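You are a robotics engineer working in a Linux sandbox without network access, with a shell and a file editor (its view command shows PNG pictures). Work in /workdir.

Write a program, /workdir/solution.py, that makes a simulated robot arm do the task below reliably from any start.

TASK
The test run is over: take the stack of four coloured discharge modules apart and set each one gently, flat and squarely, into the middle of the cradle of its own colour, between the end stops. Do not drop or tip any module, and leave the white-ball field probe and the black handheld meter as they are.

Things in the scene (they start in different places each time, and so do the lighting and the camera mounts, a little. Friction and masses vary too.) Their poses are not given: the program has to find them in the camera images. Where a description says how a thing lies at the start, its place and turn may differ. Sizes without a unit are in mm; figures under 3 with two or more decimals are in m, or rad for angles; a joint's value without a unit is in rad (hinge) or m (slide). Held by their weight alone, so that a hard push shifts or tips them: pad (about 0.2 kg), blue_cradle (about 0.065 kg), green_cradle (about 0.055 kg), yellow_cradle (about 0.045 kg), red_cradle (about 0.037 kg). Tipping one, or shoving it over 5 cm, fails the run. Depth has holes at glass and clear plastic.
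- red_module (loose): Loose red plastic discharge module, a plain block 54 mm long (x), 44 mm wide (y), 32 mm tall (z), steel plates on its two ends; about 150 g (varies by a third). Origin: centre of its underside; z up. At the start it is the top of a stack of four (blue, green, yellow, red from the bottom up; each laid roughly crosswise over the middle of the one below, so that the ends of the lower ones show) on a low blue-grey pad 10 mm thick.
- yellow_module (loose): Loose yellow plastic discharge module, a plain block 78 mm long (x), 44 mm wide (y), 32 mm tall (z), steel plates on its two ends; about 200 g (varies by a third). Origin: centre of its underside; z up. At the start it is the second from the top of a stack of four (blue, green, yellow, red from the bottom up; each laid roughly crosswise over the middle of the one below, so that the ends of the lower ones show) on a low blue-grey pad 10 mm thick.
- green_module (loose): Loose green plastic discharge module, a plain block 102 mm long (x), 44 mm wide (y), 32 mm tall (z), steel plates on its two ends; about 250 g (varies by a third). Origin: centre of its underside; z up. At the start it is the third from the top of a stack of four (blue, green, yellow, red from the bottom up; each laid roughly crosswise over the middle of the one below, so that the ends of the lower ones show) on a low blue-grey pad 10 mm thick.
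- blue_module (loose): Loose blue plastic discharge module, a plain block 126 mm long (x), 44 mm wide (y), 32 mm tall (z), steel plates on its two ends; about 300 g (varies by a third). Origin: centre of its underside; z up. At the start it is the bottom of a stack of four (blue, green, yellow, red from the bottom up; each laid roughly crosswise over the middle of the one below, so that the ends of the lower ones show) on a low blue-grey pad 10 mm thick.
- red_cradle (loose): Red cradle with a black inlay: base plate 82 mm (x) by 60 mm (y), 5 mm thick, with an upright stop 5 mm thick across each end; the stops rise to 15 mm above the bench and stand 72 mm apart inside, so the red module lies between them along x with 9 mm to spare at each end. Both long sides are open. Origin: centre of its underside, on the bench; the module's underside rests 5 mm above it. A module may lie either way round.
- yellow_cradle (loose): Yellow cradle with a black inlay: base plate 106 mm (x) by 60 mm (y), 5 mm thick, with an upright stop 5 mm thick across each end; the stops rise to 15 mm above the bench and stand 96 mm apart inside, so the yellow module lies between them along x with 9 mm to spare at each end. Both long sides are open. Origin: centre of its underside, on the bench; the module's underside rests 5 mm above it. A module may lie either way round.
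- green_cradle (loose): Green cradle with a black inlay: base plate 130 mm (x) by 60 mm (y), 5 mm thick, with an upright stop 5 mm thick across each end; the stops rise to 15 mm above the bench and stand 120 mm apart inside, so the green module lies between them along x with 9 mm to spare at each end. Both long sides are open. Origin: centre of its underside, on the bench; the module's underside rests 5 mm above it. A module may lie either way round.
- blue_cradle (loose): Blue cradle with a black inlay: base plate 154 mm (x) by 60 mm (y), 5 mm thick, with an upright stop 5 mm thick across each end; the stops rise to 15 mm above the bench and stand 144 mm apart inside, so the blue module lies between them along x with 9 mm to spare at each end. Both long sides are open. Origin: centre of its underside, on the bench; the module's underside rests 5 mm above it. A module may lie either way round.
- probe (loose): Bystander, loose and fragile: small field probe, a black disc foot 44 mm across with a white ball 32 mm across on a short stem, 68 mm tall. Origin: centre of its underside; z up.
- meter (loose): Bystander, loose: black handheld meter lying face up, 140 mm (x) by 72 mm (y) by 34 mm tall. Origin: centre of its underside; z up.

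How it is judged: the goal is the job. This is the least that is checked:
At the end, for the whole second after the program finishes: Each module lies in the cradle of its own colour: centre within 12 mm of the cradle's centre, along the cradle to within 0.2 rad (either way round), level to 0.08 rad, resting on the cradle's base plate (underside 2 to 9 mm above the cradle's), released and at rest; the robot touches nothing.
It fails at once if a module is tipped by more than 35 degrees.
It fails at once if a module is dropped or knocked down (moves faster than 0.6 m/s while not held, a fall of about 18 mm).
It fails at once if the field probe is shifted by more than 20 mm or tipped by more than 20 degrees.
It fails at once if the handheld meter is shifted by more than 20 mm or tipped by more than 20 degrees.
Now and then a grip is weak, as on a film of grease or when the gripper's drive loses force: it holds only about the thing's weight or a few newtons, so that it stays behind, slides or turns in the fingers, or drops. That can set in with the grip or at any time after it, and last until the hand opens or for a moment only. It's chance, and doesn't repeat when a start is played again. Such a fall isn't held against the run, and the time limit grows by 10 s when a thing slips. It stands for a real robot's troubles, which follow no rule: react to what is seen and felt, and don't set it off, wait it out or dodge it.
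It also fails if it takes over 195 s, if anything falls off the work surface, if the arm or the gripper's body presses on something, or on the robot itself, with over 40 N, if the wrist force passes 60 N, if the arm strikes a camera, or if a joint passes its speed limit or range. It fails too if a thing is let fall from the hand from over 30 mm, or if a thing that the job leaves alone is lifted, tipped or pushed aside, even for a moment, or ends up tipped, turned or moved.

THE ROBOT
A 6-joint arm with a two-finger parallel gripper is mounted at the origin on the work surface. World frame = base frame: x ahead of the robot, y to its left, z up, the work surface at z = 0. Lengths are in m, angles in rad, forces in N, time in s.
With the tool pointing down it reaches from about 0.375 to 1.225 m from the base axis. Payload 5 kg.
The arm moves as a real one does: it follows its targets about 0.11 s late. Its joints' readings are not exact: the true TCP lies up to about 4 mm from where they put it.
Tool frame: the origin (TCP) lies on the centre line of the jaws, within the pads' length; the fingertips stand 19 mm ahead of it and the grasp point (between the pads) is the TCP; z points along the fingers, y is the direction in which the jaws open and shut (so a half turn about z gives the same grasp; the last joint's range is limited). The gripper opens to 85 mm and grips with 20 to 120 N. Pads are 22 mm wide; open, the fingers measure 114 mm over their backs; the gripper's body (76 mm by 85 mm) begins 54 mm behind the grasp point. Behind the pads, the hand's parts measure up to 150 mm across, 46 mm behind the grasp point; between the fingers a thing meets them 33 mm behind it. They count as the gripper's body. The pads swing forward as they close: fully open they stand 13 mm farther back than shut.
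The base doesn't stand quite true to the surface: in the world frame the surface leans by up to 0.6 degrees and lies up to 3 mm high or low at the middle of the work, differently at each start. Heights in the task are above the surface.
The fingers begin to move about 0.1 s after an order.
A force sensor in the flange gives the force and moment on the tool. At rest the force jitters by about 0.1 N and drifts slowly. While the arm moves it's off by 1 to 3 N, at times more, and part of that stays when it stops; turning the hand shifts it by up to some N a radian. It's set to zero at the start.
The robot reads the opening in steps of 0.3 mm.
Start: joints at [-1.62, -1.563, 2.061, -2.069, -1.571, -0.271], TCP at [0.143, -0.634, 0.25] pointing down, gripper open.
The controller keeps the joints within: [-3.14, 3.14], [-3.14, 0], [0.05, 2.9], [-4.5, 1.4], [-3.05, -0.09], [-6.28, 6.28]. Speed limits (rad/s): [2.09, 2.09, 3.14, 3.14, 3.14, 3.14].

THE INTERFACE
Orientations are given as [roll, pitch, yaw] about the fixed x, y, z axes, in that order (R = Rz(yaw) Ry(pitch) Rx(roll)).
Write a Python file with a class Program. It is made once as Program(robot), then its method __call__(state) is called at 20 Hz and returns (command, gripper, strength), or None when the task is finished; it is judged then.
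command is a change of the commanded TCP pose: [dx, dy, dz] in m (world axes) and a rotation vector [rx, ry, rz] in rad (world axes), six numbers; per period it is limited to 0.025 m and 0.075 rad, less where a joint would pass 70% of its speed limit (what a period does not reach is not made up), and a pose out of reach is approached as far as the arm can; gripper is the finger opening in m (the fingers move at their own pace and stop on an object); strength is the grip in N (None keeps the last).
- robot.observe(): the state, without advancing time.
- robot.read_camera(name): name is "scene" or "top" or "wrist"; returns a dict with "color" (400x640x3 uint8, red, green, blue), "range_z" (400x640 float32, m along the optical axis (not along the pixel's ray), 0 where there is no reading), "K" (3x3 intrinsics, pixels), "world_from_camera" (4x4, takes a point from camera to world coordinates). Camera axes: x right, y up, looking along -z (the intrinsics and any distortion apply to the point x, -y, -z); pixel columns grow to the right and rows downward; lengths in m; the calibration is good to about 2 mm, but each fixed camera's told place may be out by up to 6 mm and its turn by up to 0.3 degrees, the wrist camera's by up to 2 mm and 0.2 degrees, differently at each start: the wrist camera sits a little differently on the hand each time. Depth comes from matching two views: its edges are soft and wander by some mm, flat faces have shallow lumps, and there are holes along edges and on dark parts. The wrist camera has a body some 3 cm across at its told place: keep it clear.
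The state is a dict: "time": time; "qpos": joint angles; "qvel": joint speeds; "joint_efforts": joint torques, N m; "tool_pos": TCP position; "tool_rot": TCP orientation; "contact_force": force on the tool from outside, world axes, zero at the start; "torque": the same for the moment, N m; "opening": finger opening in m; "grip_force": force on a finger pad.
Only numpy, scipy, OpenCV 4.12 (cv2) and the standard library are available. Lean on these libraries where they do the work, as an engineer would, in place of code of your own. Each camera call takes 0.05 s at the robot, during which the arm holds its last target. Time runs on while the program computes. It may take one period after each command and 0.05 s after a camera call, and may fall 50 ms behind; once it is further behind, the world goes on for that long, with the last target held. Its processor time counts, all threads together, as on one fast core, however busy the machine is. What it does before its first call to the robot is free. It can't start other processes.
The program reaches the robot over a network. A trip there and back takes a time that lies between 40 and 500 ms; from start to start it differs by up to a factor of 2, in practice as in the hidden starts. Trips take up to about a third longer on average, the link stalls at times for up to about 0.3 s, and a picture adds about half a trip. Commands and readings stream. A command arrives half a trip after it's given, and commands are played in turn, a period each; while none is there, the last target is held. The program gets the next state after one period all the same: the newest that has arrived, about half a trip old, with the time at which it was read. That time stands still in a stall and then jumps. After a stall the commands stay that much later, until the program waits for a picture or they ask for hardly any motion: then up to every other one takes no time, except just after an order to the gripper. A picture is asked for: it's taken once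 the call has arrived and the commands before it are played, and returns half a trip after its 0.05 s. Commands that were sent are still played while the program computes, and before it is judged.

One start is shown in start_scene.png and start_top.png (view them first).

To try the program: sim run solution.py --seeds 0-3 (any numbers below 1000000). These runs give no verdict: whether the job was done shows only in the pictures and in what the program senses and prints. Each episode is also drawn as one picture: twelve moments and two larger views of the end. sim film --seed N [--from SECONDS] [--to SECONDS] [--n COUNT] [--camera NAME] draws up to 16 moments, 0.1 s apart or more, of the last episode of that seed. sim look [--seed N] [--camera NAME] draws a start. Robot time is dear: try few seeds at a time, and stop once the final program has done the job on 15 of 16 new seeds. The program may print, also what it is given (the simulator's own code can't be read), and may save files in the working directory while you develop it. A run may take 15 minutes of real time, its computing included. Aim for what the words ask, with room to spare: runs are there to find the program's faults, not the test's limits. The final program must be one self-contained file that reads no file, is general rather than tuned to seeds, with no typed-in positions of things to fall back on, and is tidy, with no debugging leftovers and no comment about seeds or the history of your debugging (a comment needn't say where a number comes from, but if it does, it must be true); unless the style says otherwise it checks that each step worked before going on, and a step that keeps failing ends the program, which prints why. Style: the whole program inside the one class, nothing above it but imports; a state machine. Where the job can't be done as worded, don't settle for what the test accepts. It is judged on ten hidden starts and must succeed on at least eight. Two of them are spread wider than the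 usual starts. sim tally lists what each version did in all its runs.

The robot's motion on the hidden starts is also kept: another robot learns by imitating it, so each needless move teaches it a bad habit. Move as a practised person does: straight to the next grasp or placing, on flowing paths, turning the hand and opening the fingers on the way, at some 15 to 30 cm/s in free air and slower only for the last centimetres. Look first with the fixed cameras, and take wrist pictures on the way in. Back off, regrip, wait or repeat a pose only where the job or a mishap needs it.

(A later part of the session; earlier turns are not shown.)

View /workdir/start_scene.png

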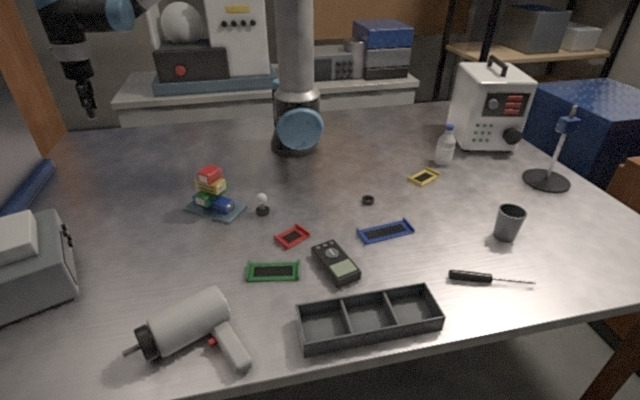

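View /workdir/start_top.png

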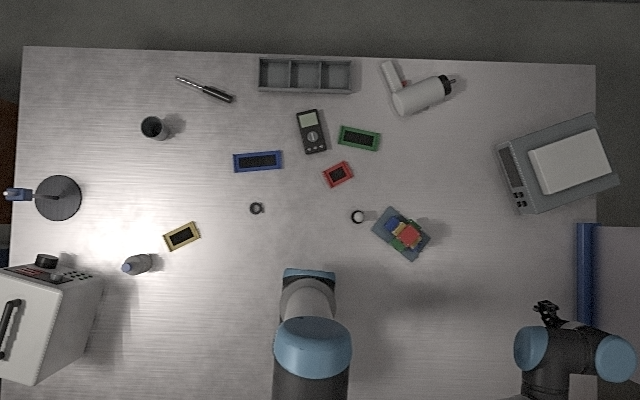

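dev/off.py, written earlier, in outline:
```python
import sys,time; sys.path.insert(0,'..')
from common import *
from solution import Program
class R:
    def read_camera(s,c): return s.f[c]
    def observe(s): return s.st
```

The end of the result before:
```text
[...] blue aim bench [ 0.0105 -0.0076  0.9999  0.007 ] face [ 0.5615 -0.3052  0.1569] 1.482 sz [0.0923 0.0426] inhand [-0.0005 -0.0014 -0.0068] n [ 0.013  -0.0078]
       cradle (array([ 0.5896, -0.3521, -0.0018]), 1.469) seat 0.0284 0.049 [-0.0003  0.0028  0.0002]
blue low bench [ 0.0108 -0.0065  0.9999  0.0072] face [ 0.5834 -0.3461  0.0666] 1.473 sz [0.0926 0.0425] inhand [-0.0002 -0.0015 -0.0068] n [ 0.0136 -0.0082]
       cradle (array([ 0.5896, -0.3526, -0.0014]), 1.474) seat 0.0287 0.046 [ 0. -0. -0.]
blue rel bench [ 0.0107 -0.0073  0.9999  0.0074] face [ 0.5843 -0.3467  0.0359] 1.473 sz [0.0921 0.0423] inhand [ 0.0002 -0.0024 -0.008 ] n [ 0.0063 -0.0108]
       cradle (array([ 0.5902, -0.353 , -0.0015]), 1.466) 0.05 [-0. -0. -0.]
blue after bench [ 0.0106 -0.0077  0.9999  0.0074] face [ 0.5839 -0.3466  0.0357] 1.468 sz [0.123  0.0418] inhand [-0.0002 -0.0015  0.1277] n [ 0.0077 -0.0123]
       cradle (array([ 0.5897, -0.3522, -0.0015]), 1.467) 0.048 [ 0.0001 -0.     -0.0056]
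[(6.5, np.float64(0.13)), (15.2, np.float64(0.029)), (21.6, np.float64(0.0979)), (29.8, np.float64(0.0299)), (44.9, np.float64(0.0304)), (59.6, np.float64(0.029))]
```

```bash
cd /workdir/dev; cat > v5.py <<'E'
from off import *
for n in range(8):
    d=pickle.load(open(f'../data/g{n}.pkl','rb')); r=R(); r.f=d; r.st=d['state']
    p=Program(r); p(r.st); v=p._look('scene')
    for c in p.cradles:
        k,l,s,_=cv2.connectedComponentsWithStats(p._coloured(v,c).astype('u1'))
        for i in range(1,k):
            if s[i,4]<40: continue
            pts=p._on_plane(v,l==i,v.bench,.005); m,sd,a=p._rectangle(pts[:,:2])
            if np.linalg.norm(m-p.cradles[c][:2,3])<.06: print(n,c,s[i,4],sd-(p.LENGTH[c]+.028,.06),np.percentile(v.height[l==i],(10,90)),np.median(v.saturation[l==i]).round(2),np.median(v.hue[l==i]).round())
E
python3 v5.py
cat > wrap.py <<'E'

import pickle as _pk, time as _tm
_Base = Program
class _Rob:
    def __init__(s, r, o): s.r=r; s.o=o
    def observe(s): return s.r.observe()
    def read_camera(s, c):
        f=s.r.read_camera(c); s.o.pics.append((s.o.state,s.o.todo[0] if s.o.todo else '',c,f,s.r.observe())); return f
class Program(_Base):
    def __init__(s, robot):
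        s.pics=[]; s.log=[]; s.key=None
        super().__init__(_Rob(robot,s))
    def _seated(s, m):
        o=np.linalg.inv(s.cradles[s.colour])@m
        print('   t=%.1f %s off mm'%(s.reading['time'],s.colour),(o[:3,3]*1000-(0,0,37)).round(1),'yaw %.3f tilt %.3f'%(o[1,0],np.hypot(*o[:2,2])),'peak %.1f touch ticks %d'%(s.pk,s.tt),'inhand',(s.in_hand[:3,3]*1000).round(1),s.in_hand[:2,2].round(3))
        return super()._seated(m)
    def _retry(s,k,r,st):
        print('   t=%.2f in %s'%(s.reading['time'],s.state)); return super()._retry(k,r,st)
    def __call__(s, st):
        if s.state=='aim' or s.state=='carry': s.pk=0; s.tt=0
        if s.state in('lower','touch','release'): s.pk=max(s.pk,st['contact_force'][2]-s.rest_force); s.tt+=s.state=='touch'
        out=s.hook(super().__call__(st))
        s.log.append((dict(st),s.state,s.todo[0] if s.todo else '',s.target.copy(),s.opening))
        if s.key is None and s.modules: p=s.modules['red'][:3,3]; s.key='%d_%d'%(p[0]*100,p[1]*100); print('key',s.key)
        if out is None: _pk.dump((s.log,s.pics),open(f'/workdir/data/r{s.key}.pkl','wb'))
        return out
    def hook(s,out): return out
E
cat > ../mk.sh <<'E'
cd /workdir; cat solution.py dev/wrap.py $1 > dev/logged.py
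E
cd ..; mv mk.sh dev; sh dev/mk.sh; sim run dev/logged.py --seeds 0-3
```

```text
0 red 510 [0.0135 0.0297] [0.0004 0.0073] 0.39 5.0
0 yellow 796 [0.0199 0.0321] [-0.0005  0.008 ] 0.33 43.0
0 green 1037 [0.0092 0.0188] [0.0016 0.0082] 0.29 131.0
0 blue 664 [0.0117 0.0283] [0.     0.0077] 0.3 226.0
1 red 597 [0.0179 0.018 ] [0.0001 0.0088] 0.39 5.0
1 yellow 915 [0.0196 0.0194] [0.0004 0.0083] 0.34 45.0
1 green 577 [0.0166 0.0136] [0.0018 0.008 ] 0.25 130.0
1 blue 876 [0.0285 0.0327] [0.     0.0092] 0.31 227.0
2 red 343 [0.0047 0.0067] [0.0036 0.0089] 0.28 353.0
2 yellow 894 [0.0164 0.0302] [0.0006 0.009 ] 0.34 50.0
2 green 64 [-0.0697 -0.0217] [0.0049 0.009 ] 0.19 121.0
2 blue 1267 [0.0124 0.0201] [0.0012 0.0085] 0.38 227.0
3 red 262 [ 0.0025 -0.0031] [0.0029 0.01  ] 0.19 2.0
3 yellow 1071 [0.0777 0.0636] [0.0021 0.1068] 0.31 52.0
3 green 72 [-0.053  -0.0191] [0.0008 0.0054] 0.17 127.0
3 green 41 [-0.0832 -0.0404] [0.005  0.0106] 0.18 129.0
3 blue 744 [0.0109 0.0224] [0.0008 0.008 ] 0.28 227.0
4 yellow 774 [0.0155 0.0188] [0.0004 0.0087] 0.32 48.0
4 blue 116 [-0.0693 -0.0174] [0.0027 0.0082] 0.19 227.0
5 red 393 [0.0113 0.0231] [0.001  0.0075] 0.35 1.0
5 yellow 825 [0.0204 0.0176] [0.0005 0.0079] 0.35 43.0
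5 green 960 [0.0066 0.0115] [0.0009 0.0077] 0.28 131.0
5 blue 711 [0.0067 0.0169] [0.0006 0.0077] 0.28 229.0
6 red 334 [0.0103 0.0122] [0.0016 0.0077] 0.27 5.0
6 yellow 762 [0.0031 0.0088] [0.0026 0.0091] 0.3 48.0
6 green 569 [0.0106 0.005 ] [0.0027 0.0104] 0.23 130.0
7 red 625 [0.0312 0.0169] [0.0004 0.0098] 0.42 1.0
7 yellow 974 [0.0113 0.0213] [0.001 0.009] 0.31 47.0
7 green 817 [0.0146 0.0204] [0.0013 0.0096] 0.27 128.0
7 blue 551 [0.0303 0.0198] [0.001  0.0099] 0.28 230.0
seed 0: ran (39.97 s, 0.19 s of it while the program computed)
  peaks (forces smoothed over 0.04 s; joint_speed as a share of its limit): {'wrist_N': 18.85, 'joint_speed': 0.4}
  printed:
    key 62_-19
       t=10.3 red off mm [-0.4  0.1  0.3] yaw 0.012 tilt 0.002 peak 13.6 touch ticks 6 inhand [ 0.5  0.  -6.9] [-0.001 -0.001]
    red module is in its cradle
       t=18.6 yellow off mm [0.1 0.3 0.3] yaw 0.001 tilt 0.002 peak 20.1 touch ticks 9 inhand [-0.2  0.2 -7. ] [0.001 0.001]
    yellow module is in its cradle
       t=28.4 green off mm [-0.3  0.1  0. ] yaw -0.000 tilt 0.002 peak 17.1 touch ticks 13 inhand [-1.8  0.2 -7. ] [-0.     0.002]
    green module is in its cradle
       t=37.8 blue off mm [-0.3 -0.3  0.4] yaw 0.001 tilt 0.002 peak 8.1 touch ticks 5 inhand [-0.7  0.2 -6.9] [-0.     0.004]
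    blue module is in its cradle
seed 1: ran (43.92 s, 0.28 s of it while the program computed)
  peaks (forces smoothed over 0.04 s; joint_speed as a share of its limit): {'wrist_N': 19.62, 'joint_speed': 0.37}
  printed:
    key 52_-3
       t=9.9 red off mm [-0.4  0.6  0.3] yaw 0.001 tilt 0.000 peak 12.1 touch ticks 7 inhand [-0.  -1.4  0.2] [ 0.001 -0.002]
    red module is in its cradle
       t=14.25 in carry
    yellow: the module slipped out of the fingers; trying again
       t=21.7 yellow off mm [0.1 0.3 0.3] yaw -0.001 tilt 0.001 peak 15.2 touch ticks 6 inhand [ 0.1 -1.5 -6.9] [ 0.001 -0.   ]
    yellow module is in its cradle
       t=26.17 in carry
    green: the module slipped out of the fingers; trying again
       t=33.7 green off mm [-0.3  0.5  0.2] yaw 0.001 tilt 0.001 peak 22.5 touch ticks 7 inhand [-0.5 -1.7 -6.9] [ 0.001 -0.   ]
    green module is in its cradle
       t=41.7 blue off mm [0.  0.1 0.4] yaw -0.003 tilt 0.001 peak 9.4 touch ticks 5 inhand [-0.1 -1.6 -6.9] [ 0.    -0.002]
    blue module is in its cradle
seed 2: ran (45.23 s, 0.29 s of it while the program computed)
  peaks (forces smoothed over 0.04 s; joint_speed as a share of its limit): {'wrist_N': 19.3, 'joint_speed': 0.41}
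  printed:
    key 31_28
       t=12.8 red off mm [-0.2 -0.1 -0.2] yaw 0.000 tilt 0.001 peak 9.2 touch ticks 13 inhand [ 0.6  0.3 -6.8] [ 0.003 -0.001]
    red module is in its cradle
       t=23.1 yellow off mm [ 0.1 -0.3 -0.3] yaw 0.007 tilt 0.001 peak 10.5 touch ticks 12 inhand [-0.6  0.  -6.7] [ 0.    -0.002]
    yellow module is in its cradle
       t=33.1 green off mm [0.2 0.2 0.5] yaw 0.011 tilt 0.002 peak 11.7 touch ticks 9 inhand [-1.5  0.  -6.7] [ 0.    -0.005]
    green module is in its cradle
       t=42.9 blue off mm [0.  0.3 0.5] yaw -0.001 tilt 0.001 peak 21.1 touch ticks 5 inhand [-1.1 -0.1 -6.7] [-0.001 -0.002]
    blue module is in its cradle
seed 3: ran (42.04 s, 0.34 s of it while the program computed)
  peaks (forces smoothed over 0.04 s; joint_speed as a share of its limit): {'wrist_N': 15.79, 'joint_speed': 0.56}
  printed:
    key 51_17
       t=10.0 red off mm [-0.1 -0.6 -0. ] yaw 0.015 tilt 0.003 peak 17.7 touch ticks 9 inhand [ 0.5 -0.2 -6.9] [ 0.001 -0.   ]
    red module is in its cradle
       t=18.5 yellow off mm [-0.3 -0.1 -0. ] yaw 0.004 tilt 0.002 peak 15.2 touch ticks 7 inhand [-0.9 -0.1 -6.9] [0.004 0.003]
    yellow module is in its cradle
       t=28.1 green off mm [-0.3 -0.2 -0. ] yaw -0.001 tilt 0.000 peak 12.5 touch ticks 8 inhand [-1.2 -0.1 -6.9] [0.003 0.003]
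    green module is in its cradle
       t=32.99 in carry
    blue: the module slipped out of the fingers; trying again
       t=39.9 blue off mm [ 0.3 -0.5  0.2] yaw 0.002 tilt 0.002 peak 18.4 touch ticks 6 inhand [-1.1 -0.3 -6.9] [ 0.001 -0.001]
    blue module is in its cradle
seed 0 drawn, picture: /workdir/pics/film_14_0.png
seed 1 drawn, picture: /workdir/pics/film_14_1.png
seed 2 drawn, picture: /workdir/pics/film_14_2.png
seed 3 drawn, picture: /workdir/pics/film_14_3.png
4 run
```

View /workdir/pics/film_14_1.png

```bash
cd /workdir/dev; cat > slip.py <<'E'
from off import *
log,pics=pickle.load(open(f'../data/r{sys.argv[1]}.pkl','rb')); a,b=map(float,sys.argv[2:4])
for s,st,c,T,o in log:
    if a<s['time']<b: print('%.2f %-8s %s'%(s['time'],st,c),s['tool_pos'].round(4),'cmd',T[:3,3].round(4),'op %.4f gf %.1f'%(s['opening'],s['grip_force']),s['contact_force'].round(1),s['torque'].round(2))
E
python3 slip.py 52_-3 12.6 14.6; echo; python3 slip.py 52_-3 24.6 26.4; echo;  python3 slip.py 51_17 31.2 33.3; echo; python3 slip.py 52_-3 31.7 34.2
```

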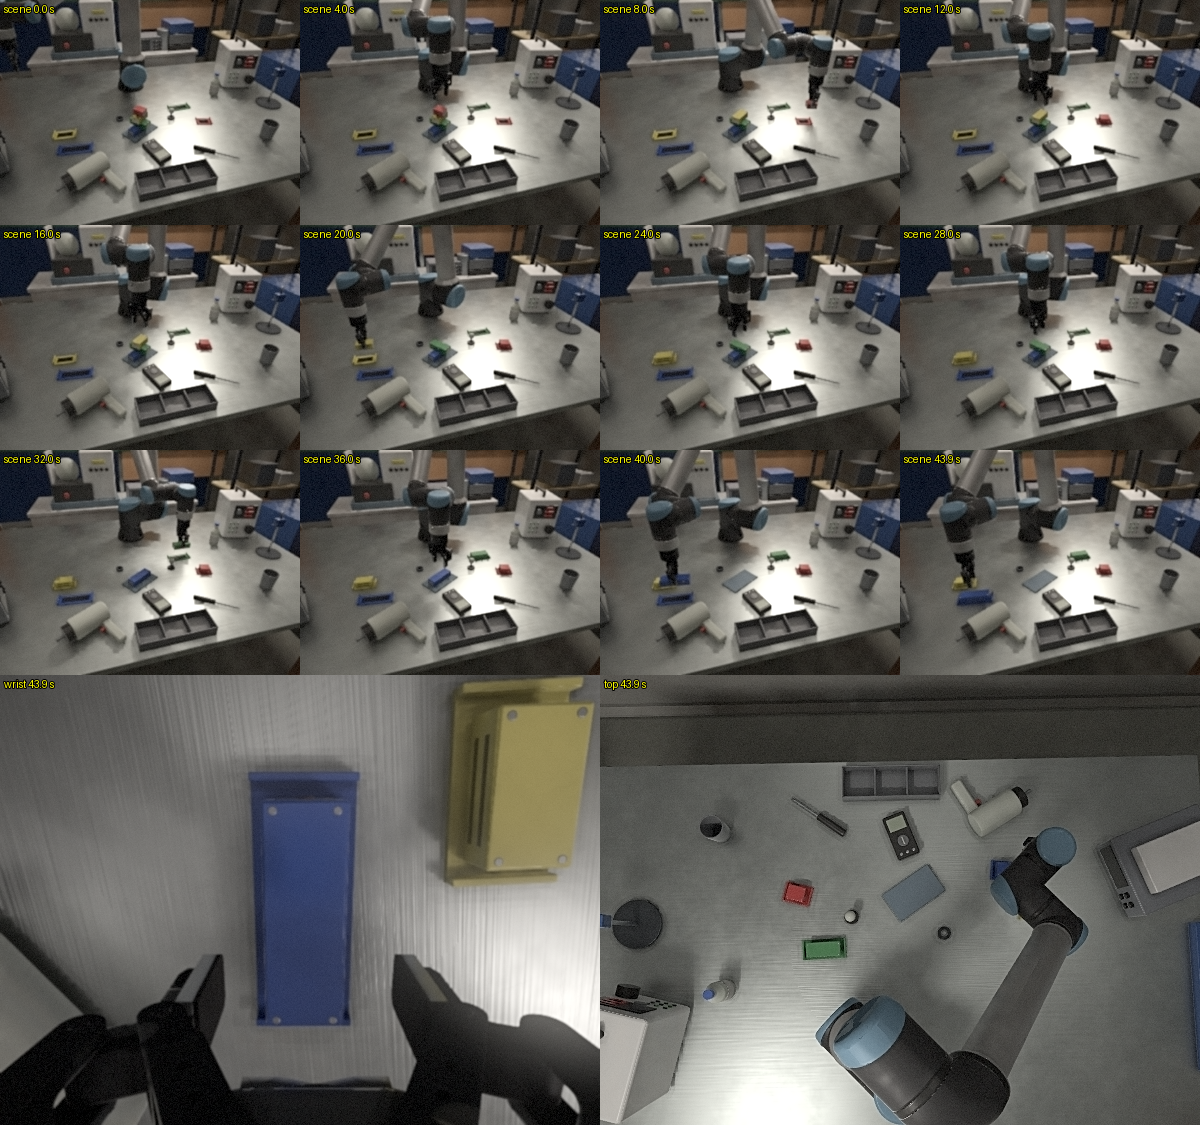

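```text
12.64 descend  yellow [ 0.5288 -0.0381  0.1615] cmd [ 0.5271 -0.0375  0.1172] op 0.0639 gf 0.0 [2.3 2.3 2. ] [-0.   -0.01  0.05]
12.70 descend  yellow [ 0.5283 -0.038   0.1519] cmd [ 0.5271 -0.0374  0.1127] op 0.0639 gf 0.0 [1.6 2.3 3.1] [-0.01 -0.01  0.05]
12.74 descend  yellow [ 0.528  -0.0378  0.1446] cmd [ 0.527  -0.0374  0.1089] op 0.0639 gf 0.0 [1.1 1.3 1.7] [-0.01 -0.01  0.06]
12.78 descend  yellow [ 0.5277 -0.0377  0.1377] cmd [ 0.527  -0.0374  0.1058] op 0.0639 gf 0.0 [1.7 2.2 0.5] [ 0.   -0.02  0.05]
12.85 descend  yellow [ 0.5273 -0.0376  0.1279] cmd [ 0.5269 -0.0374  0.1032] op 0.0639 gf 0.0 [ 2.8  3.4 -0.1] [-0.   -0.03  0.07]
12.90 descend  yellow [ 0.5272 -0.0375  0.1218] cmd [ 0.5269 -0.0373  0.1009] op 0.0639 gf 0.0 [4.3 3.5 0.1] [-0.   -0.02  0.06]
12.95 descend  yellow [ 0.5271 -0.0375  0.1166] cmd [ 0.5269 -0.0373  0.0993] op 0.0639 gf 0.0 [2.8 3.5 1.2] [-0.   -0.02  0.05]
12.98 descend  yellow [ 0.527  -0.0374  0.1137] cmd [ 0.5269 -0.0373  0.0983] op 0.0639 gf 0.0 [2.9 1.9 0.1] [-0.   -0.01  0.06]
13.05 descend  yellow [ 0.5269 -0.0374  0.1088] cmd [ 0.5269 -0.0373  0.098 ] op 0.0639 gf 0.0 [1.9 3.3 0.7] [-0.01 -0.03  0.06]
13.09 descend  yellow [ 0.5269 -0.0374  0.1063] cmd [ 0.5269 -0.0373  0.0979] op 0.0639 gf 0.0 [ 2.6  4.3 -0.2] [-0.01 -0.03  0.06]
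13.15 close    yellow [ 0.5269 -0.0373  0.1033] cmd [ 0.5269 -0.0373  0.0979] op 0.0639 gf 0.0 [2.1 3.4 0.7] [-0.01 -0.03  0.06]
13.20 close    yellow [ 0.5269 -0.0373  0.1012] cmd [ 0.5269 -0.0373  0.0979] op 0.0639 gf 0.0 [2.1 2.8 0.6] [-0.01 -0.03  0.06]
13.24 close    yellow [ 0.5268 -0.0373  0.0998] cmd [ 0.5269 -0.0373  0.0979] op 0.0639 gf 0.0 [2.9 3.1 0.2] [-0.   -0.03  0.06]
13.30 close    yellow [ 0.5268 -0.0373  0.0987] cmd [ 0.5269 -0.0373  0.0979] op 0.0639 gf 0.0 [2.6 3.7 0.5] [-0.01 -0.03  0.06]
13.35 close    yellow [ 0.5268 -0.0373  0.0982] cmd [ 0.5269 -0.0373  0.0979] op 0.0639 gf 0.0 [2.9 3.3 0.4] [-0.01 -0.03  0.06]
13.40 close    yellow [ 0.5268 -0.0373  0.098 ] cmd [ 0.5269 -0.0373  0.0979] op 0.0634 gf 0.0 [2.6 3.  0.5] [-0.01 -0.03  0.07]
13.45 close    yellow [ 0.5268 -0.0373  0.0979] cmd [ 0.5269 -0.0373  0.0979] op 0.0568 gf 0.0 [2.7 2.6 0.4] [-0.01 -0.04  0.06]
13.50 close    yellow [ 0.5269 -0.0373  0.0979] cmd [ 0.5269 -0.0373  0.0979] op 0.0495 gf 0.0 [2.4 3.  0.6] [-0.01 -0.03  0.06]
13.55 carry    yellow [ 0.5269 -0.0374  0.098 ] cmd [ 0.5269 -0.0373  0.0982] op 0.0435 gf 25.3 [2.3 3.5 2.3] [0.04 0.13 0.06]
13.58 carry    yellow [ 0.527  -0.0374  0.098 ] cmd [ 0.5269 -0.0373  0.0996] op 0.0435 gf 27.1 [2.6 2.9 0.1] [-0.03 -0.07  0.06]
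13.64 carry    yellow [ 0.527  -0.0374  0.098 ] cmd [ 0.5269 -0.0373  0.1026] op 0.0435 gf 27.4 [2.9 3.1 2.3] [-0.05 -0.07  0.07]
13.69 carry    yellow [ 0.527  -0.0374  0.098 ] cmd [ 0.5269 -0.0373  0.1076] op 0.0435 gf 27.4 [3.  3.1 2.3] [-0.04 -0.06  0.07]
13.75 carry    yellow [ 0.527  -0.0374  0.098 ] cmd [ 0.5269 -0.0373  0.1145] op 0.0435 gf 27.3 [3.4 2.8 0.8] [-0.09 -0.21  0.07]
13.80 carry    yellow [ 0.5269 -0.0373  0.0981] cmd [ 0.5269 -0.0374  0.1225] op 0.0435 gf 23.8 [ 2.8  2.9 -1.8] [-0.02 -0.03  0.07]
13.84 carry    yellow [ 0.5268 -0.0373  0.0985] cmd [ 0.5266 -0.0383  0.1303] op 0.0438 gf 12.5 [ 3.   3.2 -2.3] [ 0.04 -0.1   0.07]
13.90 carry    yellow [ 0.5267 -0.0372  0.1003] cmd [ 0.526  -0.041   0.1369] op 0.0438 gf 11.3 [ 3.   3.4 -2.1] [ 0.06 -0.09  0.06]
13.95 carry    yellow [ 0.5266 -0.0372  0.1034] cmd [ 0.5247 -0.0464  0.1421] op 0.0438 gf 10.2 [ 2.1  3.6 -2.5] [ 0.07 -0.09  0.06]
13.98 carry    yellow [ 0.5266 -0.0372  0.1065] cmd [ 0.5227 -0.0547  0.1462] op 0.0438 gf 9.2 [ 2.7  3.8 -1.5] [ 0.08 -0.1   0.06]
14.05 carry    yellow [ 0.5266 -0.0373  0.1147] cmd [ 0.5201 -0.0656  0.1489] op 0.0438 gf 6.6 [ 3.1  2.7 -0.7] [ 0.13 -0.13  0.06]
14.09 carry    yellow [ 0.5267 -0.0377  0.1207] cmd [ 0.517  -0.0781  0.1503] op 0.0435 gf 5.7 [ 3.3  4.2 -0.5] [ 0.21 -0.16  0.07]
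14.14 carry    yellow [ 0.5265 -0.0389  0.128 ] cmd [ 0.5138 -0.0916  0.1507] op 0.0373 gf 0.0 [2.7 4.3 0.4] [ 0.16 -0.06  0.05]
14.20 carry    yellow [ 0.5258 -0.0425  0.1355] cmd [ 0.5105 -0.1052  0.1503] op 0.0280 gf 0.0 [3.5 4.4 1.9] [ 0.22 -0.07  0.06]
14.25 brake    yellow [ 0.5245 -0.0481  0.1409] cmd [ 0.5079 -0.116   0.15  ] op 0.0201 gf 0.0 [2.5 3.7 2.7] [ 0.23 -0.07  0.05]
14.30 brake    yellow [ 0.5226 -0.0561  0.145 ] cmd [ 0.5059 -0.1242  0.1497] op 0.0120 gf 0.0 [3.  4.3 0.8] [ 0.21 -0.06  0.05]
14.35 brake    yellow [ 0.5202 -0.0664  0.1479] cmd [ 0.5046 -0.1296  0.1495] op 0.0038 gf 0.0 [2.3 3.7 1.3] [ 0.15 -0.05  0.05]
14.40 brake    yellow [ 0.5174 -0.0782  0.1495] cmd [ 0.5039 -0.1324  0.1495] op 0.0003 gf 0.0 [2.5 4.  1.8] [ 0.09 -0.04  0.05]
14.44 brake    yellow [ 0.5149 -0.0888  0.1501] cmd [ 0.5039 -0.1324  0.1495] op 0.0000 gf 0.0 [ 1.3  3.3 -1.1] [-0.03  0.    0.04]
14.50 approach yellow [ 0.5114 -0.103   0.1502] cmd [ 0.504  -0.1321  0.1496] op 0.0000 gf 0.0 [ 0.8  3.3 -2. ] [-0.15  0.03  0.04]
14.55 approach yellow [ 0.5088 -0.1134  0.15  ] cmd [ 0.5043 -0.1309  0.1502] op 0.0000 gf 0.0 [ 1.   1.7 -0.3] [-0.2   0.03  0.05]

24.62 descend  green [ 0.5291 -0.0408  0.1199] cmd [ 0.5283 -0.0416  0.0808] op 0.0639 gf 0.0 [-7.9 -0.1 -0.5] [-0.02  0.05 -0.04]
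24.68 descend  green [ 0.5289 -0.0412  0.1099] cmd [ 0.5282 -0.0416  0.077 ] op 0.0639 gf 0.0 [-7.4  0.2 -1. ] [-0.03  0.05 -0.04]
24.72 descend  green [ 0.5287 -0.0414  0.1032] cmd [ 0.5282 -0.0416  0.0738] op 0.0639 gf 0.0 [-7.2  0.1 -0.6] [-0.02  0.05 -0.03]
24.74 descend  green [ 0.5286 -0.0415  0.0995] cmd [ 0.5282 -0.0416  0.0712] op 0.0639 gf 0.0 [-6.1  0.3 -1.4] [-0.03  0.03 -0.03]
24.81 descend  green [ 0.5284 -0.0416  0.0909] cmd [ 0.5281 -0.0415  0.069 ] op 0.0639 gf 0.0 [-6.1 -0.1 -0.4] [-0.03  0.03 -0.03]
24.87 descend  green [ 0.5283 -0.0416  0.0847] cmd [ 0.5281 -0.0415  0.0673] op 0.0639 gf 0.0 [-7.5 -0.4  0.1] [-0.02  0.04 -0.03]
24.92 descend  green [ 0.5282 -0.0416  0.0803] cmd [ 0.5281 -0.0415  0.0664] op 0.0639 gf 0.0 [-7.5 -0.  -0.4] [-0.02  0.04 -0.05]
24.97 descend  green [ 0.5281 -0.0416  0.0766] cmd [ 0.5281 -0.0415  0.066 ] op 0.0639 gf 0.0 [-6.9 -1.  -0.9] [-0.02  0.03 -0.04]
25.02 descend  green [ 0.5281 -0.0415  0.0735] cmd [ 0.5281 -0.0415  0.0659] op 0.0639 gf 0.0 [-6.9 -1.2  0.2] [-0.02  0.03 -0.04]
25.07 close    green [ 0.5281 -0.0415  0.071 ] cmd [ 0.5281 -0.0415  0.0659] op 0.0639 gf 0.0 [-6.9 -0.9  0.4] [-0.01  0.03 -0.04]
25.12 close    green [ 0.5281 -0.0415  0.0689] cmd [ 0.5281 -0.0415  0.0659] op 0.0639 gf 0.0 [-6.8 -0.7  0.6] [-0.02  0.04 -0.04]
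25.16 close    green [ 0.528  -0.0415  0.0677] cmd [ 0.5281 -0.0415  0.0659] op 0.0639 gf 0.0 [-6.8 -0.4  0.2] [-0.03  0.04 -0.04]
25.22 close    green [ 0.528  -0.0415  0.0666] cmd [ 0.5281 -0.0415  0.0659] op 0.0639 gf 0.0 [-7.1 -0.1  0.4] [-0.02  0.04 -0.04]
25.26 close    green [ 0.528  -0.0415  0.0662] cmd [ 0.5281 -0.0415  0.0659] op 0.0639 gf 0.0 [-7.1 -0.6  0.7] [-0.01  0.04 -0.04]
25.32 close    green [ 0.5281 -0.0415  0.066 ] cmd [ 0.5281 -0.0415  0.0659] op 0.0634 gf 0.0 [-6.9 -0.3  0.7] [-0.02  0.03 -0.04]
25.37 close    green [ 0.5281 -0.0415  0.066 ] cmd [ 0.5281 -0.0415  0.0659] op 0.0568 gf 0.0 [-7.4 -0.6  0.5] [-0.02  0.03 -0.04]
25.42 close    green [ 0.5281 -0.0415  0.0659] cmd [ 0.5281 -0.0415  0.0659] op 0.0495 gf 0.0 [-7.7 -0.2  0.5] [-0.03  0.04 -0.04]
25.46 carry    green [ 0.5281 -0.0415  0.0659] cmd [ 0.5281 -0.0415  0.0663] op 0.0435 gf 21.5 [-8.1 -6.7 23.9] [-1.45 -0.06 -0.11]
25.52 carry    green [ 0.5282 -0.0416  0.066 ] cmd [ 0.5281 -0.0415  0.0676] op 0.0435 gf 27.6 [-7.1 -0.2  1.2] [ 0.02 -0.03 -0.04]
25.54 carry    green [ 0.5282 -0.0416  0.0661] cmd [ 0.5281 -0.0415  0.0706] op 0.0435 gf 27.6 [-6.9 -0.5  1.5] [-0.01 -0.02 -0.04]
25.61 carry    green [ 0.5282 -0.0416  0.066 ] cmd [ 0.5281 -0.0415  0.0756] op 0.0435 gf 27.6 [-6.9 -0.1  2.2] [-0.03 -0.05 -0.04]
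25.66 carry    green [ 0.5282 -0.0416  0.0661] cmd [ 0.5281 -0.0415  0.0826] op 0.0435 gf 27.5 [-6.6 -0.7  0.5] [-0.11 -0.18 -0.04]
25.72 carry    green [ 0.5281 -0.0415  0.0662] cmd [ 0.5281 -0.0415  0.0906] op 0.0435 gf 27.1 [-7.1 -0.3 -2.6] [-0.03 -0.01 -0.04]
25.76 carry    green [ 0.528  -0.0415  0.0667] cmd [ 0.5275 -0.0406  0.0985] op 0.0438 gf 11.3 [-6.9 -1.  -1.5] [-0.12 -0.07 -0.04]
25.81 carry    green [ 0.5279 -0.0415  0.0684] cmd [ 0.526  -0.0382  0.1055] op 0.0438 gf 8.8 [-7.2 -0.5 -1.8] [-0.16 -0.1  -0.03]
25.85 carry    green [ 0.5279 -0.0415  0.0709] cmd [ 0.523  -0.0332  0.1114] op 0.0438 gf 8.1 [-5.8 -0.6 -1.9] [-0.16 -0.11 -0.03]
25.92 carry    green [ 0.5279 -0.0415  0.0773] cmd [ 0.5183 -0.0257  0.1163] op 0.0438 gf 6.5 [-6.1 -1.1 -1.9] [-0.16 -0.1  -0.04]
25.98 carry    green [ 0.5279 -0.0413  0.0852] cmd [ 0.5123 -0.0159  0.1201] op 0.0438 gf 4.4 [-6.9 -0.7 -1.9] [-0.2  -0.13 -0.04]
26.02 carry    green [ 0.5278 -0.041   0.0914] cmd [ 0.5055 -0.0048  0.1229] op 0.0424 gf 0.0 [-7.1 -1.3  0.4] [-0.09 -0.04 -0.04]
26.07 carry    green [ 0.527  -0.0395  0.0987] cmd [0.4982 0.007  0.1246] op 0.0345 gf 0.0 [-4.4 -2.   0.8] [-0.16 -0.07 -0.03]
26.12 carry    green [ 0.5251 -0.0363  0.1054] cmd [0.4909 0.0189 0.1256] op 0.0267 gf 0.0 [-5.9 -2.7 -0.6] [-0.2  -0.09 -0.04]
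26.17 brake    green [ 0.5219 -0.0309  0.1113] cmd [0.4851 0.0284 0.1264] op 0.0185 gf 0.0 [-5.1 -2.  -0.2] [-0.21 -0.09 -0.04]
26.22 brake    green [ 0.5172 -0.0232  0.116 ] cmd [0.4807 0.0355 0.127 ] op 0.0106 gf 0.0 [-4.8 -2.4  0.2] [-0.18 -0.08 -0.04]
26.27 brake    green [ 0.5114 -0.0138  0.1198] cmd [0.4778 0.0402 0.1274] op 0.0024 gf 0.0 [-4.4 -3.3  0. ] [-0.13 -0.04 -0.03]
26.32 brake    green [ 0.5049 -0.003   0.1225] cmd [0.4763 0.0426 0.1276] op 0.0000 gf 0.0 [-4.4 -0.9 -0.1] [-0.08 -0.01 -0.04]
26.36 brake    green [0.4991 0.0063 0.124 ] cmd [0.4763 0.0426 0.1276] op 0.0000 gf 0.0 [-6.2 -1.3 -0.5] [ 0.04  0.06 -0.04]

31.25 descend  blue [0.5149 0.18   0.1131] cmd [0.515  0.177  0.0804] op 0.0639 gf 0.0 [-3.6 -2.5  0.9] [-0.04  0.07  0.02]
31.30 descend  blue [0.515  0.1796 0.1102] cmd [0.5151 0.1765 0.0715] op 0.0639 gf 0.0 [-2.5 -2.6  1.4] [-0.03  0.07  0.03]
31.35 descend  blue [0.5151 0.1792 0.1056] cmd [0.5151 0.1764 0.064 ] op 0.0639 gf 0.0 [-3.  -3.   0.6] [-0.03  0.07  0.03]
31.40 descend  blue [0.5152 0.1786 0.0993] cmd [0.5152 0.1763 0.0576] op 0.0639 gf 0.0 [-3.3 -2.3  0.7] [-0.07  0.07  0.03]
31.45 descend  blue [0.5152 0.1779 0.092 ] cmd [0.5152 0.1764 0.0523] op 0.0639 gf 0.0 [-2.1 -3.3  0.9] [-0.05  0.05  0.02]
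31.49 descend  blue [0.5153 0.1774 0.0852] cmd [0.5152 0.1764 0.0478] op 0.0639 gf 0.0 [-3.4 -1.9  0.2] [-0.06  0.06  0.02]
31.55 descend  blue [0.5153 0.1769 0.0755] cmd [0.5152 0.1764 0.0441] op 0.0639 gf 0.0 [-2.8 -2.5 -0.3] [-0.07  0.07  0.02]
31.60 descend  blue [0.5152 0.1766 0.0677] cmd [0.5152 0.1764 0.0409] op 0.0639 gf 0.0 [-3.1 -3.   0.2] [-0.07  0.07  0.02]
31.65 descend  blue [0.5151 0.1764 0.0609] cmd [0.5152 0.1765 0.0383] op 0.0639 gf 0.0 [-3.5 -2.5  0.8] [-0.07  0.06  0.02]
31.70 descend  blue [0.5151 0.1764 0.0551] cmd [0.5152 0.1765 0.036 ] op 0.0639 gf 0.0 [-2.9 -2.5 -0.2] [-0.06  0.06  0.02]
31.74 descend  blue [0.5151 0.1764 0.0509] cmd [0.5152 0.1765 0.0344] op 0.0639 gf 0.0 [-2.4 -3.3 -0.4] [-0.06  0.07  0.03]
31.79 descend  blue [0.5151 0.1764 0.0467] cmd [0.5153 0.1765 0.0334] op 0.0639 gf 0.0 [-3.7 -3.  -0.6] [-0.06  0.07  0.02]
31.84 descend  blue [0.5151 0.1764 0.0431] cmd [0.5153 0.1765 0.033 ] op 0.0639 gf 0.0 [-2.6 -2.8 -1.1] [-0.06  0.07  0.03]
31.88 descend  blue [0.5151 0.1764 0.0405] cmd [0.5153 0.1765 0.033 ] op 0.0639 gf 0.0 [-3.2 -2.6 -0.8] [-0.06  0.06  0.02]
31.95 close    blue [0.5151 0.1765 0.0373] cmd [0.5153 0.1765 0.033 ] op 0.0639 gf 0.0 [-2.5 -3.  -0.1] [-0.06  0.07  0.02]
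31.99 close    blue [0.5151 0.1765 0.0357] cmd [0.5153 0.1765 0.033 ] op 0.0639 gf 0.0 [-3.1 -3.  -0.2] [-0.05  0.07  0.02]
32.04 close    blue [0.5151 0.1765 0.0343] cmd [0.5153 0.1765 0.033 ] op 0.0639 gf 0.0 [-3.5 -3.2 -0. ] [-0.05  0.07  0.02]
32.10 close    blue [0.5151 0.1765 0.0335] cmd [0.5153 0.1765 0.033 ] op 0.0639 gf 0.0 [-3.4 -3.1 -0.2] [-0.05  0.06  0.02]
32.15 close    blue [0.5152 0.1765 0.0331] cmd [0.5153 0.1765 0.033 ] op 0.0639 gf 0.0 [-3.5 -2.7 -0. ] [-0.06  0.07  0.02]
32.20 close    blue [0.5152 0.1765 0.033 ] cmd [0.5153 0.1765 0.033 ] op 0.0604 gf 0.0 [-3.2 -2.8 -0.3] [-0.05  0.06  0.03]
32.25 close    blue [0.5152 0.1765 0.033 ] cmd [0.5153 0.1765 0.033 ] op 0.0533 gf 0.0 [-3.1 -2.7 -0.2] [-0.06  0.06  0.02]
32.30 close    blue [0.5152 0.1765 0.033 ] cmd [0.5153 0.1765 0.033 ] op 0.0460 gf 0.0 [-3.2 -2.7  0.2] [-0.06  0.05  0.02]
32.35 carry    blue [0.5155 0.1765 0.0331] cmd [0.5153 0.1765 0.0333] op 0.0435 gf 26.0 [-4.6 -2.6  3.2] [0.   0.59 0.02]
32.40 carry    blue [0.5155 0.1765 0.0331] cmd [0.5153 0.1765 0.0346] op 0.0435 gf 26.1 [-3.7 -3.   3.9] [-0.03  0.28  0.03]
32.45 carry    blue [0.5154 0.1765 0.0331] cmd [0.5153 0.1765 0.0376] op 0.0435 gf 26.1 [-3.3 -3.1  3.8] [-0.03  0.26  0.03]
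32.50 carry    blue [0.5155 0.1765 0.0331] cmd [0.5153 0.1765 0.0426] op 0.0435 gf 26.1 [-3.4 -2.8  3.2] [-0.03  0.21  0.03]
32.55 carry    blue [0.5154 0.1765 0.0332] cmd [0.5153 0.1765 0.0496] op 0.0435 gf 25.6 [-2.5 -3.1 -2. ] [-0.05 -0.08  0.02]
32.58 carry    blue [0.5152 0.1765 0.0333] cmd [0.5152 0.1766 0.0577] op 0.0435 gf 26.0 [-2.4 -3.1 -3.7] [-0.04 -0.05  0.02]
32.65 carry    blue [0.515  0.1765 0.0346] cmd [0.5147 0.1775 0.0659] op 0.0435 gf 24.8 [-2.7 -3.2 -2.8] [-0.05  0.02  0.02]
32.70 carry    blue [0.5149 0.1765 0.0369] cmd [0.5134 0.1802 0.0733] op 0.0435 gf 23.0 [-1.9 -2.9 -2.9] [-0.05 -0.02  0.02]
32.74 carry    blue [0.5149 0.1765 0.04  ] cmd [0.5106 0.1856 0.08  ] op 0.0435 gf 20.8 [-2.6 -3.3 -3.8] [-0.05 -0.01  0.02]
32.80 carry    blue [0.5149 0.1765 0.0464] cmd [0.5064 0.1937 0.0861] op 0.0435 gf 16.5 [-4.4 -2.6 -2.6] [-0.08  0.2   0.03]
32.85 carry    blue [0.5148 0.1767 0.0534] cmd [0.5012 0.2039 0.0913] op 0.0432 gf 20.4 [-3.8 -2.7 -2.9] [-0.12  0.1   0.03]
32.90 carry    blue [0.5146 0.1775 0.061 ] cmd [0.4952 0.2155 0.0956] op 0.0378 gf 0.0 [-2.4 -4.7 -0.7] [-0.16  0.    0.02]
32.95 carry    blue [0.5137 0.1798 0.0686] cmd [0.489  0.2276 0.099 ] op 0.0299 gf 0.0 [-2.6 -6.  -0.3] [-0.23 -0.02  0.02]
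32.99 brake    blue [0.5121 0.1832 0.0746] cmd [0.4841 0.2372 0.1017] op 0.0234 gf 0.0 [-3.2 -6.2 -1. ] [-0.25 -0.04  0.02]
33.04 brake    blue [0.509  0.1894 0.0811] cmd [0.4803 0.2444 0.1037] op 0.0152 gf 0.0 [-1.8 -5.7 -0.5] [-0.25 -0.03  0.02]
33.10 brake    blue [0.504  0.1994 0.0878] cmd [0.4779 0.2493 0.105 ] op 0.0060 gf 0.0 [-3.  -5.2  0. ] [-0.2  -0.01  0.02]
33.14 brake    blue [0.4996 0.208  0.0919] cmd [0.4766 0.2517 0.1057] op 0.0005 gf 0.0 [-4.5 -4.6  0.8] [-0.16  0.01  0.01]
33.18 brake    blue [0.4949 0.2171 0.0953] cmd [0.4766 0.2517 0.1057] op 0.0000 gf 0.0 [-4.1 -3.2 -0.8] [-0.02  0.07  0.01]
33.24 approach blue [0.4887 0.2291 0.0992] cmd [0.4768 0.2514 0.1058] op 0.0000 gf 0.0 [-3.4 -1.7  1. ] [0.07 0.13 0.03]

31.73 lower    green [0.3381 0.2672 0.1235] cmd [0.3528 0.245  0.0899] op 0.0435 gf 26.9 [-2.7 -0.3 -0.9] [ 0.1   0.13 -0.02]
31.77 lower    green [0.3391 0.2658 0.1215] cmd [0.3559 0.2405 0.0811] op 0.0435 gf 26.9 [-1.3 -0.4 -1.8] [ 0.1   0.11 -0.01]
31.82 lower    green [0.3408 0.2631 0.1177] cmd [0.358  0.2372 0.0733] op 0.0435 gf 26.9 [-2.6  0.2 -1. ] [ 0.08  0.13 -0.02]
31.88 lower    green [0.3435 0.2591 0.112 ] cmd [0.3593 0.2352 0.0664] op 0.0435 gf 26.9 [-1.9  0.7 -1. ] [ 0.11  0.13 -0.01]
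31.92 lower    green [0.346  0.2555 0.1065] cmd [0.3599 0.2344 0.0604] op 0.0435 gf 26.9 [-0.9  0.1 -1.7] [ 0.07  0.08 -0.02]
31.97 lower    green [0.3493 0.2507 0.0988] cmd [0.36   0.2342 0.0552] op 0.0435 gf 26.9 [-1.7  0.5 -2.7] [-0.02  0.02 -0.02]
32.02 lower    green [0.353  0.2451 0.089 ] cmd [0.36   0.2342 0.0508] op 0.0435 gf 26.9 [-1.7 -1.5 -3.8] [-0.1  -0.04 -0.01]
32.08 lower    green [0.3556 0.241  0.0807] cmd [0.36   0.2342 0.0472] op 0.0435 gf 26.9 [-1.1 -0.9 -5.2] [-0.15 -0.06 -0.02]
32.12 lower    green [0.3572 0.2384 0.0743] cmd [0.36   0.2342 0.0441] op 0.0435 gf 26.9 [-0.2 -1.3 -4.7] [-0.15 -0.08 -0.02]
32.17 lower    green [0.3587 0.236  0.0663] cmd [0.36   0.2342 0.0415] op 0.0435 gf 26.9 [-0.6 -1.9 -4. ] [-0.13 -0.08 -0.01]
32.23 lower    green [0.3593 0.2349 0.0604] cmd [0.36   0.2342 0.0393] op 0.0435 gf 26.9 [-1.6 -1.7 -3.8] [-0.09 -0.04 -0.02]
32.27 lower    green [0.3596 0.2344 0.0554] cmd [0.36   0.2342 0.0375] op 0.0435 gf 26.9 [-1.3 -1.2 -3.1] [-0.05 -0.02 -0.01]
32.32 lower    green [0.3597 0.2342 0.0519] cmd [0.36   0.2342 0.036 ] op 0.0435 gf 26.9 [-1.6 -0.8 -3.4] [-0.04 -0.01 -0.01]
32.37 lower    green [0.3597 0.2342 0.0482] cmd [0.36   0.2342 0.0347] op 0.0435 gf 26.9 [-0.9  0.1 -3.5] [-0.03 -0.01 -0.01]
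32.43 lower    green [0.3597 0.2341 0.044 ] cmd [0.36   0.2342 0.0337] op 0.0435 gf 26.9 [-1.5  0.3 -3.6] [-0.03 -0.   -0.01]
32.47 lower    green [0.3597 0.2341 0.0423] cmd [0.36   0.2342 0.0328] op 0.0435 gf 26.9 [-1.2 -0.5 -2.8] [-0.02 -0.01 -0.02]
32.52 lower    green [0.3597 0.2341 0.0396] cmd [0.36   0.2342 0.032 ] op 0.0435 gf 26.9 [-0.7 -0.6 -2.9] [-0.02 -0.   -0.02]
32.58 lower    green [0.3597 0.2341 0.0377] cmd [0.36   0.2342 0.0314] op 0.0435 gf 26.9 [-0.7 -0.8 -3.2] [-0.01 -0.   -0.01]
32.62 lower    green [0.3597 0.2341 0.0362] cmd [0.36   0.2342 0.031 ] op 0.0435 gf 26.9 [-1.1 -0.6 -3. ] [-0.02 -0.01 -0.02]
32.67 lower    green [0.3597 0.2341 0.0348] cmd [0.36   0.2342 0.0307] op 0.0435 gf 26.9 [-1.3 -0.6 -2.9] [-0.02  0.   -0.01]
32.71 lower    green [0.3598 0.2341 0.0341] cmd [0.36   0.2342 0.0305] op 0.0435 gf 26.9 [-1.5 -0.6 -2.6] [-0.03 -0.01 -0.01]
32.77 lower    green [0.3598 0.2341 0.0328] cmd [0.36   0.2342 0.0304] op 0.0435 gf 26.9 [-1.7 -0.1 -2.8] [-0.02 -0.   -0.01]
32.83 lower    green [0.3598 0.2341 0.0321] cmd [0.36   0.2342 0.0303] op 0.0435 gf 26.9 [-0.8 -0.7 -2.8] [-0.02 -0.   -0.02]
32.88 touch    green [0.3598 0.2341 0.0315] cmd [0.36   0.2342 0.0303] op 0.0435 gf 26.9 [-1.3 -0.4 -2.2] [-0.02 -0.01 -0.02]
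32.93 touch    green [0.3598 0.2341 0.0309] cmd [0.36   0.2342 0.0303] op 0.0435 gf 26.9 [-1.  -0.5 -2.3] [-0.02  0.   -0.01]
32.98 touch    green [0.3598 0.2341 0.0307] cmd [0.36   0.2342 0.0301] op 0.0435 gf 26.9 [-1.2 -0.4 -2.3] [-0.02 -0.01 -0.01]
33.02 touch    green [0.3598 0.2341 0.0304] cmd [0.36   0.2342 0.0298] op 0.0435 gf 26.9 [-1.  -0.4 -2.7] [-0.01 -0.01 -0.02]
33.08 touch    green [0.3598 0.2341 0.0303] cmd [0.36   0.2342 0.0297] op 0.0435 gf 26.9 [-1.3 -0.7 -2.5] [-0.02 -0.   -0.01]
33.12 touch    green [0.3598 0.2341 0.0302] cmd [0.36   0.2342 0.0296] op 0.0435 gf 26.9 [-1.6 -0.7 -1.6] [-0.02  0.05 -0.01]
33.17 touch    green [0.3598 0.2341 0.0302] cmd [0.36   0.2342 0.0296] op 0.0435 gf 26.9 [-1.5 -1.  -0.8] [-0.03  0.09 -0.  ]
33.22 release  green [0.3599 0.2341 0.0301] cmd [0.36   0.2342 0.0296] op 0.0435 gf 27.5 [-2.9 -1.   3.9] [-0.06  0.46 -0.01]
33.27 release  green [0.36   0.2342 0.0301] cmd [0.36   0.2342 0.0296] op 0.0435 gf 28.5 [-4.1 -1.4 11. ] [-0.11  1.02 -0.01]
33.33 release  green [0.3603 0.2342 0.0301] cmd [0.36   0.2342 0.0296] op 0.0435 gf 29.1 [-5.1 -1.5 16.4] [-0.18  1.45 -0.02]
33.38 release  green [0.3604 0.2343 0.0301] cmd [0.36   0.2342 0.0296] op 0.0435 gf 29.4 [-6.2 -1.7 18.9] [-0.22  1.71 -0.02]
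33.42 release  green [0.3605 0.2343 0.0301] cmd [0.36   0.2342 0.0296] op 0.0435 gf 29.5 [-6.2 -1.5 19.6] [-0.22  1.78 -0.03]
33.48 approach blue [0.3605 0.2343 0.03  ] cmd [0.36   0.2342 0.0299] op 0.0435 gf 29.6 [-6.1 -2.2 19.6] [-0.23  1.81 -0.02]
33.77 approach blue [0.36   0.2342 0.0296] cmd [0.36   0.2342 0.0313] op 0.0639 gf 0.0 [-1.6 -0.5  0.3] [-0.02  0.01 -0.02]
33.83 approach blue [0.36   0.2342 0.0296] cmd [0.36   0.2342 0.0343] op 0.0639 gf 0.0 [-1.2 -0.5  0.4] [-0.02  0.   -0.01]
33.86 approach blue [0.36   0.2342 0.0296] cmd [0.36   0.2342 0.0393] op 0.0639 gf 0.0 [-1.2 -0.5  0.4] [-0.02  0.01 -0.01]
33.92 approach blue [0.36   0.2342 0.0296] cmd [0.36   0.2342 0.0463] op 0.0639 gf 0.0 [-1.2 -0.4  0.2] [-0.02  0.   -0.03]
33.97 approach blue [0.3599 0.2341 0.0298] cmd [0.3601 0.234  0.0549] op 0.0639 gf 0.0 [-1.  -1.2 -0.2] [-0.02 -0.   -0.01]
34.02 approach blue [0.3599 0.2341 0.0308] cmd [0.3607 0.2331 0.0642] op 0.0639 gf 0.0 [-1.1 -1.4 -1. ] [-0.01 -0.01 -0.01]
34.08 approach blue [0.3598 0.2341 0.0329] cmd [0.3622 0.2306 0.0731] op 0.0639 gf 0.0 [-0.8 -1.1 -1. ] [-0.01 -0.01 -0.02]
34.12 approach blue [0.3598 0.2341 0.0366] cmd [0.3654 0.2255 0.0812] op 0.0639 gf 0.0 [-0.8 -1.3 -1.9] [-0.01 -0.   -0.01]
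34.17 approach blue [0.3598 0.2341 0.0421] cmd [0.3701 0.2179 0.0885] op 0.0639 gf 0.0 [-1.3 -1.  -2.1] [-0.    0.   -0.01]
```

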